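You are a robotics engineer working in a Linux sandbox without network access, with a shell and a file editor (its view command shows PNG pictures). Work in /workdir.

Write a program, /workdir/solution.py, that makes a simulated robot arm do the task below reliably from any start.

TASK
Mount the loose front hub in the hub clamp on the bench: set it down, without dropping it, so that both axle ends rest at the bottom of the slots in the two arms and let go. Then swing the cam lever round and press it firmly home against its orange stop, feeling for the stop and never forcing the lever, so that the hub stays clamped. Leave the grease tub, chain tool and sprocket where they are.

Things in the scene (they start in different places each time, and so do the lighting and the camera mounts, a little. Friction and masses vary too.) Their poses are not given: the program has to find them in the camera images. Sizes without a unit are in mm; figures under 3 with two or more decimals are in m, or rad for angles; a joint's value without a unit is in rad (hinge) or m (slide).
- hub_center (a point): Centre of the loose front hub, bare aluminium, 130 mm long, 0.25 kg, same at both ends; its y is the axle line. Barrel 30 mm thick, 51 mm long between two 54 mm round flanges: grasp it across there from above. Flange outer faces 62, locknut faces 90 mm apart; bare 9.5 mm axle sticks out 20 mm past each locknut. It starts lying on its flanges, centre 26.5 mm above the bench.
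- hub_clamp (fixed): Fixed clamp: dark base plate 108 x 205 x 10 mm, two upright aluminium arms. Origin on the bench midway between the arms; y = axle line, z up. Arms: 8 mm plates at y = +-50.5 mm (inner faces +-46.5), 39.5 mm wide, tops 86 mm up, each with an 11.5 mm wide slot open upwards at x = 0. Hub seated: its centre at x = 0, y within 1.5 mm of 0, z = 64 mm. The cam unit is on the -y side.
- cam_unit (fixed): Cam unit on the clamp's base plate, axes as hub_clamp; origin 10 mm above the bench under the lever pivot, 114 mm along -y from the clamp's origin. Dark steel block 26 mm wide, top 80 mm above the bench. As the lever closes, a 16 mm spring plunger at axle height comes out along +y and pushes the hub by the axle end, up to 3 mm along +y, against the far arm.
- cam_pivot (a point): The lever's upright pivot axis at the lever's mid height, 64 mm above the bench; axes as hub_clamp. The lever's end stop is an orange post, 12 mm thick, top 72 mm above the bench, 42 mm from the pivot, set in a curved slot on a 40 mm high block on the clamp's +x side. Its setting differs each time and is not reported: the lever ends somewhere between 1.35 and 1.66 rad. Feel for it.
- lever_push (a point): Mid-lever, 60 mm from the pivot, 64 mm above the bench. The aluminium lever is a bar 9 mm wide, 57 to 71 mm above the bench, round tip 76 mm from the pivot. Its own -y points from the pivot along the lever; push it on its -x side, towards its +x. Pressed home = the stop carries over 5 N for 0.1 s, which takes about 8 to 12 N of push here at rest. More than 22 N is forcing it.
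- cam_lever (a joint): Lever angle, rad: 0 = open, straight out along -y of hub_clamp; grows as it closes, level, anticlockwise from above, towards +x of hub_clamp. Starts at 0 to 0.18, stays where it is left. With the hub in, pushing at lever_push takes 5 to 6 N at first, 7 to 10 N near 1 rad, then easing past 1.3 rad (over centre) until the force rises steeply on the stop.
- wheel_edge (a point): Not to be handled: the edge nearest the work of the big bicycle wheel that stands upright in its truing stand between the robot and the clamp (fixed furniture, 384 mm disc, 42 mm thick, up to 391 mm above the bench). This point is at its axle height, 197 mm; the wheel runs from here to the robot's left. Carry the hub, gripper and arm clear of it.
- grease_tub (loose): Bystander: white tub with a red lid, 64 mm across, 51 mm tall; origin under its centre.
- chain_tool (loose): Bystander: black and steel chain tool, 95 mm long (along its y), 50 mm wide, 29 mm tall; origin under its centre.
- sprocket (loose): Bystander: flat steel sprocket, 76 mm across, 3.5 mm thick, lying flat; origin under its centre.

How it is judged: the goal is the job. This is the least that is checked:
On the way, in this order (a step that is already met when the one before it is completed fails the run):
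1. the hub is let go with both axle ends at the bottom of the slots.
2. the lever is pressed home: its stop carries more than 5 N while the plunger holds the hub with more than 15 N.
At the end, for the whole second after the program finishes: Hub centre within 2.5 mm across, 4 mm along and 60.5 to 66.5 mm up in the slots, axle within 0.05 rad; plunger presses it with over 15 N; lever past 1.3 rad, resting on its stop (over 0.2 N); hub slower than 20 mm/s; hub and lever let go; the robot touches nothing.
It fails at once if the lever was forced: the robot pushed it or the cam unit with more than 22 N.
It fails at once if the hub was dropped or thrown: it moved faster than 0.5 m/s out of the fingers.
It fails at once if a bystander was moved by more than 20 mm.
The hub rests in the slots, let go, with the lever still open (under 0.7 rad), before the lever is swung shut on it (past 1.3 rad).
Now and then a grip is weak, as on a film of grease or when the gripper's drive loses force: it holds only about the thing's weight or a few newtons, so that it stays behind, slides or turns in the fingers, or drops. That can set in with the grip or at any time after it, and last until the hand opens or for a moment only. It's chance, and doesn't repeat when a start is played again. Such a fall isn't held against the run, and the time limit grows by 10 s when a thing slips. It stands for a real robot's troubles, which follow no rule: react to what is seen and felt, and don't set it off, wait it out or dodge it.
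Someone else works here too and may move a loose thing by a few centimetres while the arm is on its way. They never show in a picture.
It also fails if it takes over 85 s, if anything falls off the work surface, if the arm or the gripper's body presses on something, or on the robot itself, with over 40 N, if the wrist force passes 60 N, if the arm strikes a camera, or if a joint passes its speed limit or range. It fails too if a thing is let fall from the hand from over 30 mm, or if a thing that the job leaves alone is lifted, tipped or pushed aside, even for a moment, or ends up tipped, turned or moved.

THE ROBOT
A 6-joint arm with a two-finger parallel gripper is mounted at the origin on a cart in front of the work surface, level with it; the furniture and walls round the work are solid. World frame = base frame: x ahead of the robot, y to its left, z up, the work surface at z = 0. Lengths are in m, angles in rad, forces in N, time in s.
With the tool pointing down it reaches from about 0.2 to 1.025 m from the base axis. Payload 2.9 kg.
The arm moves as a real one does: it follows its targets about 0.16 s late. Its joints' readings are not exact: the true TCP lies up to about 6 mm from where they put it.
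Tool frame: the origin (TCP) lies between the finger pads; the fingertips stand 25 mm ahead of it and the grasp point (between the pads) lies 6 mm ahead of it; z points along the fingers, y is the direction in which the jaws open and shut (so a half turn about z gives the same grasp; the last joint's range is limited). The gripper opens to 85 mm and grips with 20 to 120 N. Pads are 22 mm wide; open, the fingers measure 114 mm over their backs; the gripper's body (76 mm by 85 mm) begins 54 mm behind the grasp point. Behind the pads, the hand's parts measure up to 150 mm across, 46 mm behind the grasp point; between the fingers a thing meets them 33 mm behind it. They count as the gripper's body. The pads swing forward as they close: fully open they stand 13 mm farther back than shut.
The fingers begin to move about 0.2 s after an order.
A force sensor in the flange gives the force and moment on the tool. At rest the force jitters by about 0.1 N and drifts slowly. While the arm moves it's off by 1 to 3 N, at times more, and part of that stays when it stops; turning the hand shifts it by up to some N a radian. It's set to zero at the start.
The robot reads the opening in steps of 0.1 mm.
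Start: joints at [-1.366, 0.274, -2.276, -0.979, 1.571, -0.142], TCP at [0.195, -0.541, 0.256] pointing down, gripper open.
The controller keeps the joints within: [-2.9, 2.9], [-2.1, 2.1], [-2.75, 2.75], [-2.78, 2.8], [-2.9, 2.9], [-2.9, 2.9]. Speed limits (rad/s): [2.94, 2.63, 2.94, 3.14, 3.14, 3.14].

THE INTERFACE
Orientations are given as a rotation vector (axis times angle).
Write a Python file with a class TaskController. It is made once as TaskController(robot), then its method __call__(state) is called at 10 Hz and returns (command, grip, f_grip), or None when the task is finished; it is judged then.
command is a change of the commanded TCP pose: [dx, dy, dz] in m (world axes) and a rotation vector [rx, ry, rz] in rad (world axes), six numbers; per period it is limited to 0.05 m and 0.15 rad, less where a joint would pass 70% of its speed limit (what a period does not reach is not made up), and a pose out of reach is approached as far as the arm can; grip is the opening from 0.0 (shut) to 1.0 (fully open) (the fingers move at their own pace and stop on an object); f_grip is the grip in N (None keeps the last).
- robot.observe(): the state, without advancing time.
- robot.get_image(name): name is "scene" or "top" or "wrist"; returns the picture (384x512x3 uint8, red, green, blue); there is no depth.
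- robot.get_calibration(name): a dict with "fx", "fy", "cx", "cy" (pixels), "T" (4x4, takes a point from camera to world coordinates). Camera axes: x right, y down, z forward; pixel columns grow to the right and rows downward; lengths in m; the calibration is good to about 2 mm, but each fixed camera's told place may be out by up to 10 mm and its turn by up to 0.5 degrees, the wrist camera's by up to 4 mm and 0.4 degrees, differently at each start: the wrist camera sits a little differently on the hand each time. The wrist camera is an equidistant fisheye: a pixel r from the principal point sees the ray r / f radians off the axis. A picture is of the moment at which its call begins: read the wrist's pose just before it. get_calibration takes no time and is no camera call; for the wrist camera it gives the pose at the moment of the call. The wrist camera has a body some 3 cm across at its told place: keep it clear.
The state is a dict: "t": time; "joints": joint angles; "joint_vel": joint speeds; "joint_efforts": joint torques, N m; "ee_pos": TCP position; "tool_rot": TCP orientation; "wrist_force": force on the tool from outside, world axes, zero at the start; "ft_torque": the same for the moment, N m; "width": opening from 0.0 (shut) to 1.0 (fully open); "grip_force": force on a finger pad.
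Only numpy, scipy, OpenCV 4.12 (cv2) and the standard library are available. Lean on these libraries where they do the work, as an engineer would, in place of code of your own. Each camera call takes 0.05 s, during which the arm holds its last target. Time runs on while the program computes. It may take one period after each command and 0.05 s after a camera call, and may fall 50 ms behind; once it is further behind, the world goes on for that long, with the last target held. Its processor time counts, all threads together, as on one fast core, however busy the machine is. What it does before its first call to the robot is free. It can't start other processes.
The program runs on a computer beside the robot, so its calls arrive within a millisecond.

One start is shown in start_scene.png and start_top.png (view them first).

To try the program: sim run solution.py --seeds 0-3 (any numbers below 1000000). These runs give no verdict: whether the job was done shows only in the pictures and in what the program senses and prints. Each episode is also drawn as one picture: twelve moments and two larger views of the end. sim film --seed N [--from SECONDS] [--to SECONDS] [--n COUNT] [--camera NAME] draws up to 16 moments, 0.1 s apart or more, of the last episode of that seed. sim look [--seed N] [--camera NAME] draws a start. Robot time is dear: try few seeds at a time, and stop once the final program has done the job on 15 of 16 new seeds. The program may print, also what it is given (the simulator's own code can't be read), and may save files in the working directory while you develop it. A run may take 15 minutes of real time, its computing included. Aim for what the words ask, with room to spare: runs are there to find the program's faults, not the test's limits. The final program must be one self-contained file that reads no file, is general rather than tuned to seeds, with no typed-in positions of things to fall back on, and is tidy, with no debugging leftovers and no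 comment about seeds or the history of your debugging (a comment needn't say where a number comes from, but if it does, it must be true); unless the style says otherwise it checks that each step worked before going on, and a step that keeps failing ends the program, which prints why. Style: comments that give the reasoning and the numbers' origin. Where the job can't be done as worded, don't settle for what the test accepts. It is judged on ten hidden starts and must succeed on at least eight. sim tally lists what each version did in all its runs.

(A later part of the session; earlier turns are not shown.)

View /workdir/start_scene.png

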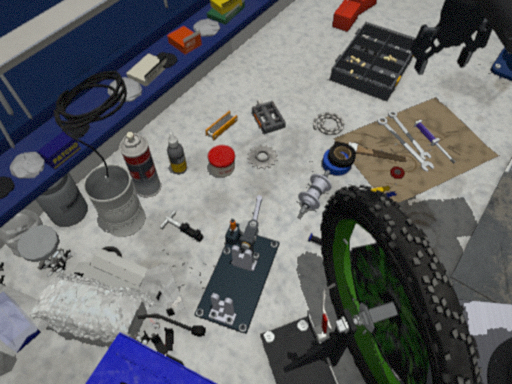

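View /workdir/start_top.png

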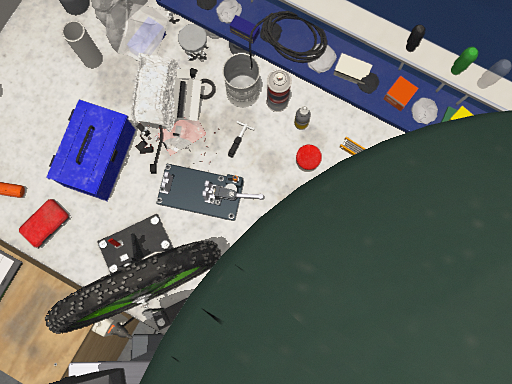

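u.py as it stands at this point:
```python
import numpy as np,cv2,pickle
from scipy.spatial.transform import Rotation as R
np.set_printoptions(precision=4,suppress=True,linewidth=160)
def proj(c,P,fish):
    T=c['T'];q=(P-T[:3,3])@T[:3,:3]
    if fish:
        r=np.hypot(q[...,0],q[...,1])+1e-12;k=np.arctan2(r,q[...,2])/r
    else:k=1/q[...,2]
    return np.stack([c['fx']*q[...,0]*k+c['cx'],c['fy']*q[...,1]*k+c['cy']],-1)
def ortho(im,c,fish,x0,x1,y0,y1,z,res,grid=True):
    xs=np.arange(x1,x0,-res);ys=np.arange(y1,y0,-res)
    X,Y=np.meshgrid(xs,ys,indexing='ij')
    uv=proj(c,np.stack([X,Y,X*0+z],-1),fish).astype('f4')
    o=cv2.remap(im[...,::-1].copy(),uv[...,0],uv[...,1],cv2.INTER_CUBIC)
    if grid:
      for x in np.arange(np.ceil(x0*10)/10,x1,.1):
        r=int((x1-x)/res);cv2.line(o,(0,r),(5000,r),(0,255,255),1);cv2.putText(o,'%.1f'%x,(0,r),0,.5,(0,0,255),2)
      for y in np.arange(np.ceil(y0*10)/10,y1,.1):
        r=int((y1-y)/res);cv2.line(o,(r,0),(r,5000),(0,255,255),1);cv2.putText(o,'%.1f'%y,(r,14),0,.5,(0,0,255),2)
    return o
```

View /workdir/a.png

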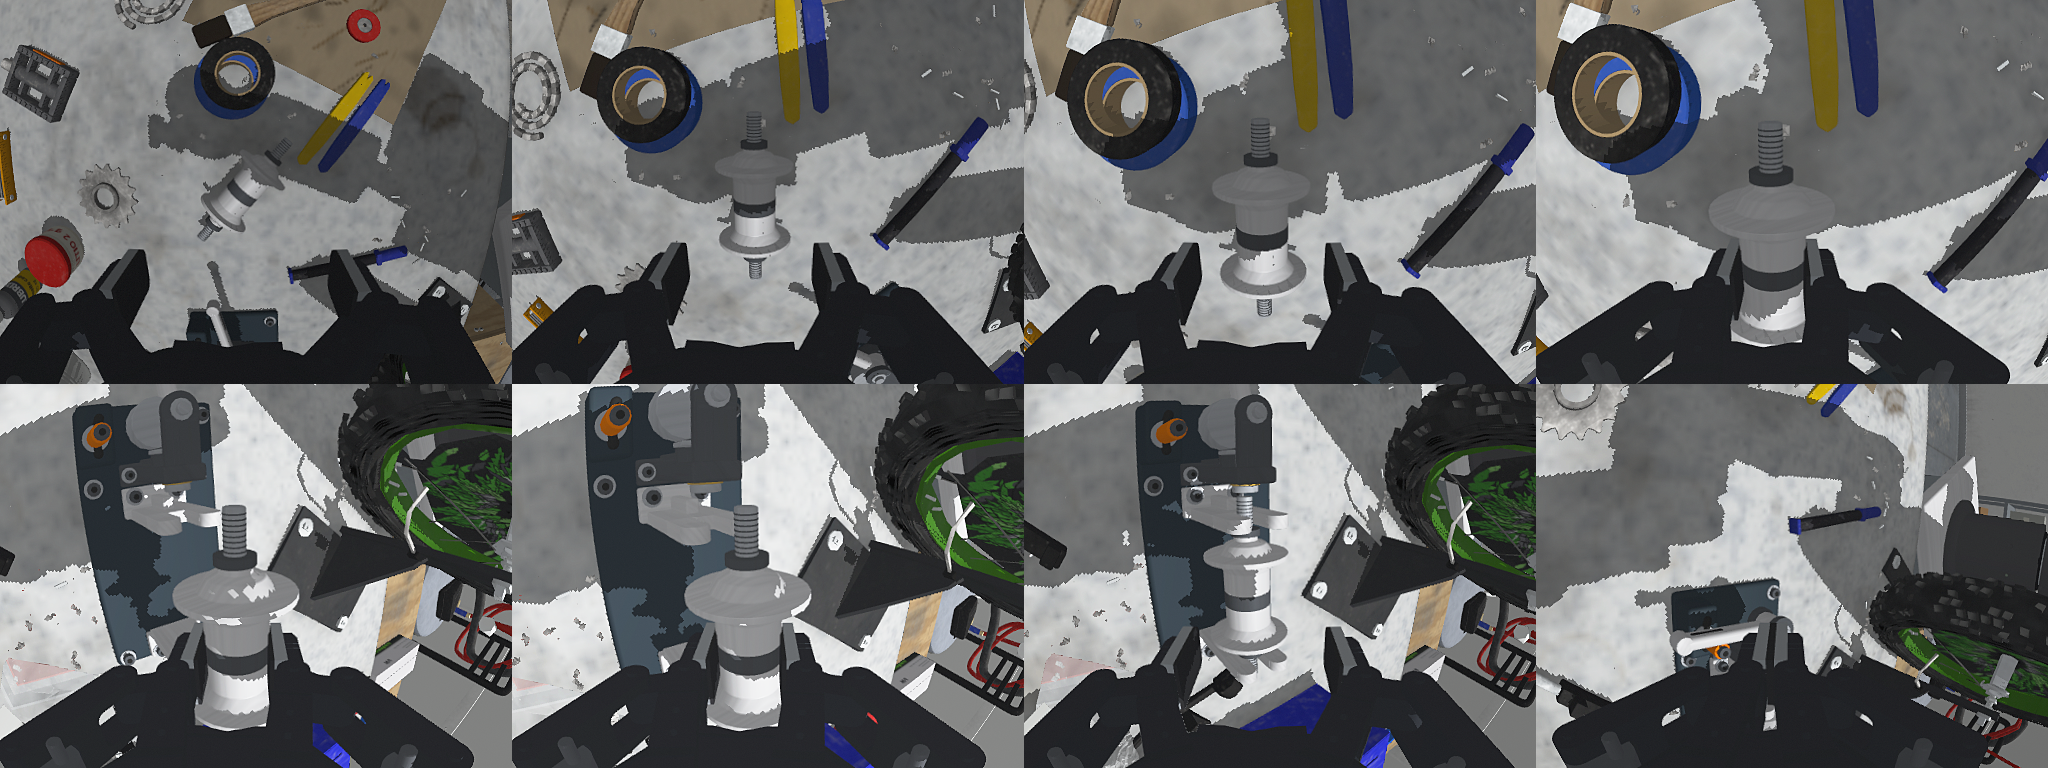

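```bash
cd /workdir; python3 - <<'E'
from u import *
D,L,F=pickle.load(open('d/f_298673.pkl','rb'))
np.set_printoptions(formatter={'float':lambda x:'%7.2f'%x})
q0=[l for l in L if l['t']>29.5][0]['joints']
for l in L:
    if 29<l['t']<38.5 and round(l['t']*10)%4==0 or l['t']>38.5: print('%.1f'%l['t'],(l['joints']-q0)*1e3,R.from_rotvec(l['tool_rot']).as_matrix()[:,2]@l['cl'][1]*1e3,(l['cmd']-l['ee_pos'])@l['cl'][1]*1e3,l['F']@l['cl'][1])
E
```

```text
29.2 [  -8.74   -2.50   -4.47   -0.01   11.71   13.65] [-652.21  -43.12 -756.81] [   2.04    3.55   -0.24] [  -5.54   -7.60   -2.90]
29.6 [   0.15    0.15    0.22    0.00   -0.06   -0.10] [-650.51  -60.79 -757.06] [   0.43    1.50   -0.25] [  -6.70   -7.86   -3.42]
30.0 [   1.53    0.80    1.68    0.01    0.00   -0.11] [-649.83  -61.69 -757.58] [   0.17    1.58   -0.29] [  -6.86   -4.64   -2.41]
30.4 [   2.69    1.44    3.16    1.52   -0.05   -0.11] [-650.26  -62.44 -757.14] [   0.34    1.78   -0.26] [  -6.64   -6.93   -3.04]
30.8 [   4.07    2.05    4.53    1.94   -0.03   -0.11] [-649.91  -63.34 -757.36] [   0.21    1.87   -0.28] [  -7.33   -5.72   -2.75]
31.2 [   5.24    2.64    6.07    3.31   -0.02   -0.11] [-650.15  -64.06 -757.10] [   0.26    2.07   -0.31] [  -6.42   -5.16   -3.09]
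31.6 [   6.58    3.20    7.47    4.34   -0.03   -0.11] [-650.22  -64.93 -756.97] [   0.27    2.18   -0.33] [  -6.71   -6.23   -3.49]
32.0 [   8.01    3.56    9.67    4.81   -0.02   -0.11] [-649.08  -65.95 -757.85] [  -0.42    2.29   -0.76] [  -2.96   -4.96    3.08]
32.4 [   8.93    3.57   10.83    4.84   -0.05   -0.11] [-648.19  -66.65 -758.56] [  -0.74    2.71   -1.11] [  -4.96   -6.71    2.07]
32.8 [  10.17    3.58   11.97    6.13   -0.04   -0.10] [-648.22  -67.44 -758.46] [  -0.68    2.88   -1.39] [  -4.74   -6.75    0.56]
33.2 [  11.40    4.57   13.24    6.91   -0.07   -0.11] [-648.51  -68.23 -758.14] [  -0.63    3.07   -1.12] [  -3.59   -7.98    3.77]
33.6 [  12.69    4.96   14.49    7.67   -0.08   -0.11] [-648.35  -69.08 -758.20] [  -0.72    3.24   -1.22] [  -4.68   -7.78    3.39]
34.0 [  13.98    4.97   15.33    8.05    1.27    1.38] [-647.91  -68.61 -758.62] [  -0.82    3.13   -1.43] [  -5.34   -7.33    1.58]
34.4 [  15.11    5.75   16.39    8.80    1.24    1.38] [-648.19  -69.34 -758.31] [  -0.75    3.39   -1.23] [  -3.90   -8.33    4.06]
34.8 [  16.55    6.27   17.76    9.79    2.38    2.86] [-648.20  -69.13 -758.33] [  -0.85    3.23   -1.25] [  -3.67   -7.44    4.34]
35.2 [  17.82    6.28   18.48   10.14    3.27    4.39] [-647.84  -69.08 -758.64] [  -0.92    3.24   -1.43] [  -4.23   -6.87    1.65]
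35.6 [  19.09    6.29   19.33   11.09    4.13    4.39] [-647.84  -69.05 -758.64] [  -0.90    3.24   -1.62] [  -3.52   -7.80   -0.93]
36.0 [  20.32    7.54   20.51   11.07    5.28    5.92] [-647.78  -68.69 -758.72] [  -1.08    3.22   -1.19] [  -3.35   -5.34    4.91]
36.4 [  21.56    7.54   21.29   12.03    5.99    7.49] [-647.84  -68.78 -758.67] [  -1.04    3.28   -1.36] [  -3.25   -8.57    2.19]
36.8 [  22.91    7.54   21.74   12.23    6.44    7.49] [-647.56  -69.21 -758.87] [  -1.06    3.32   -1.48] [  -3.43   -8.02    0.78]
37.2 [  24.19    7.55   22.19   12.72    7.71    9.01] [-647.51  -68.78 -758.95] [  -1.00    3.23   -1.56] [  -1.35   -5.59    0.24]
37.6 [  25.42    8.81   23.70   13.41    8.42   10.50] [-647.75  -68.84 -758.73] [  -1.20    3.31   -1.19] [  -2.28   -7.69    3.75]
38.0 [  26.78    8.83   23.74   13.37    8.97   10.51] [-647.61  -69.18 -758.82] [  -1.10    3.32   -1.19] [  -0.73   -8.38    3.70]
38.4 [  28.09    8.84   24.57   14.38   10.07   12.01] [-647.68  -68.93 -758.79] [  -1.14    3.26   -1.36] [  -0.54   -6.04    1.39]
38.5 [  28.37    8.84   24.58   14.38   10.43   12.02] [-647.65  -68.74 -758.83] [  -1.12    3.25   -1.35] [  -0.84   -8.44    1.53]
38.6 [  28.80    8.84   24.59   14.37   10.46   12.02] [-647.61  -69.00 -758.84] [  -1.10    3.23   -1.36] [  -0.35   -7.68    1.00]
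38.7 [  29.00    8.84   24.58   14.37   10.45   12.02] [-647.60  -69.14 -758.84] [  -1.07    3.34   -1.36] [  -0.90   -7.99    1.71]
38.8 [  29.35    8.84   24.61   14.35   11.13   13.54] [-647.54  -68.69 -758.93] [  -1.07    3.23   -1.36] [   0.84   -8.06    1.43]
38.9 [  29.54    8.85   25.06   14.55   11.10   13.58] [-647.35  -68.85 -759.08] [  -1.24    3.38   -1.48] [  -2.72   -9.06   -1.71]
39.0 [  29.77    8.85   25.26   15.19   11.08   13.58] [-647.67  -69.00 -758.79] [  -1.14    3.47   -1.50] [  -1.54   -9.96   -1.46]
39.1 [  29.89    8.85   25.28   15.20   11.04   13.58] [-647.65  -69.11 -758.80] [  -1.13    3.65   -1.51] [  -1.98  -11.16   -1.72]
39.2 [  29.99    8.85   25.28   15.19   11.02   13.59] [-647.64  -69.20 -758.80] [  -1.11    3.84   -1.51] [  -2.07  -12.44   -2.05]
39.3 [  30.12    8.85   25.28   15.19   10.99   13.59] [-647.63  -69.32 -758.80] [  -1.11    3.77   -1.51] [  -1.76  -13.83   -2.09]
39.4 [  30.22    8.85   25.28   15.19   10.96   15.11] [-647.62  -69.41 -758.80] [  -1.11    3.70   -1.51] [  -1.32  -15.14   -2.11]
39.5 [  30.25    8.86   25.28   15.18   10.96   15.11] [-647.62  -69.43 -758.80] [  -1.11    3.69   -1.51] [  -1.42  -15.42   -2.29]
39.6 [  30.25    8.85   25.28   15.19   10.95   15.11] [-647.62  -69.43 -758.80] [  -1.11    3.69   -1.51] [  -1.53  -15.32   -2.18]
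39.7 [  30.25    8.85   25.28   15.19   10.96   15.11] [-647.62  -69.43 -758.80] [  -1.11    3.69   -1.51] [  -1.48  -15.30   -2.12]
39.8 [  30.25    8.86   25.28   15.19   10.96   15.10] [-647.61  -69.43 -758.80] [  -1.11    3.69   -1.51] [  -1.38  -15.15   -2.31]
39.9 [  30.25    8.86   25.29   15.19   10.96   15.10] [-647.62  -69.43 -758.80] [  -1.18    3.18   -1.51] [  -1.44  -15.22   -1.91]
40.0 [  30.25    8.85   25.28   15.19   10.96   15.11] [-647.61  -69.43 -758.80] [  -1.36    1.89   -1.51] [  -1.59  -15.15   -2.33]
40.1 [  30.25    8.85   25.29   15.19   10.95   15.11] [-647.61  -69.43 -758.80] [  -1.60    0.12   -1.51] [  -1.45  -15.18   -2.44]
40.2 [  30.25    8.86   25.29   15.19   10.95   15.11] [-647.61  -69.44 -758.80] [  -1.86   -1.82   -1.51] [  -1.37  -15.21   -2.26]
40.3 [  30.25    8.85   25.28   15.19   10.95   15.11] [-647.62  -69.44 -758.80] [  -2.10   -3.59   -1.51] [  -1.31  -15.31   -2.35]
40.4 [  30.24    8.86   25.28   15.19   10.96   15.11] [-647.62  -69.42 -758.79] [  -2.28   -4.89   -1.51] [  -1.50  -15.16   -2.05]
40.5 [  29.39    8.85   25.28   15.20   11.21   15.10] [-647.68  -68.62 -758.81] [  -2.36   -4.90   -1.51] [  -1.79   -3.82   -0.22]
40.6 [  28.26    8.84   25.30   15.18   11.31   15.10] [-647.72  -67.79 -758.85] [  -2.40   -4.21    1.06] [  -0.14    0.55   -0.18]
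40.7 [  25.74    8.85   25.30   15.18   11.31   15.10] [-647.89  -66.16 -758.85] [  -2.44   -2.63    7.86] [  -0.18    0.07   -0.25]
40.8 [  23.15    8.84   25.25   15.17   11.31   15.09] [-648.09  -64.48 -758.83] [  -2.44   -0.99   17.48] [  -0.20    0.52   -0.56]
40.9 [  21.42    6.56   24.39   22.12   12.49   15.10] [-652.36  -61.87 -755.38] [  -0.39   -0.30   27.72] [  -0.22    0.50   -1.32]
41.0 [  20.51   -6.35   24.41   39.81   13.22   15.10] [-656.01  -60.27 -752.34] [   2.02   -0.06   31.62] [  -0.27    0.43   -1.31]
41.1 [  20.14  -26.42   24.63   60.58   13.22   15.09] [-656.39  -59.99 -752.03] [   3.76    0.04   29.76] [  -0.31    0.46   -1.08]
41.2 [  20.02  -46.22   30.64   82.96   13.55   15.10] [-653.81  -59.79 -754.29] [   3.07    0.10   23.51] [  -0.13   -0.20   -0.60]
41.3 [  19.97  -62.28   40.92  103.62   14.57   15.10] [-649.53  -59.07 -758.03] [   0.55    0.11   13.84] [  -0.04    0.71   -0.61]
41.4 [  19.92  -73.68   48.41  120.14   14.57   15.10] [-647.74  -59.18 -759.56] [  -0.61    0.23    5.12] [   0.34    0.57   -0.94]
41.5 [  19.90  -79.73   51.75  129.71   14.57   15.10] [-647.88  -59.15 -759.44] [  -0.58    0.24    0.74] [  -0.09    0.24   -0.59]
41.6 [  19.88  -81.04   52.50  133.26   14.57   15.10] [-649.00  -59.06 -758.49] [  -0.13    0.21   -0.14] [  -0.18    0.56   -1.10]
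41.7 [  19.86  -81.04   52.51  134.31   14.57   15.10] [-649.69  -62.03 -757.66] [   0.19    0.21   -0.09] [  -0.39    0.42   -0.90]
```

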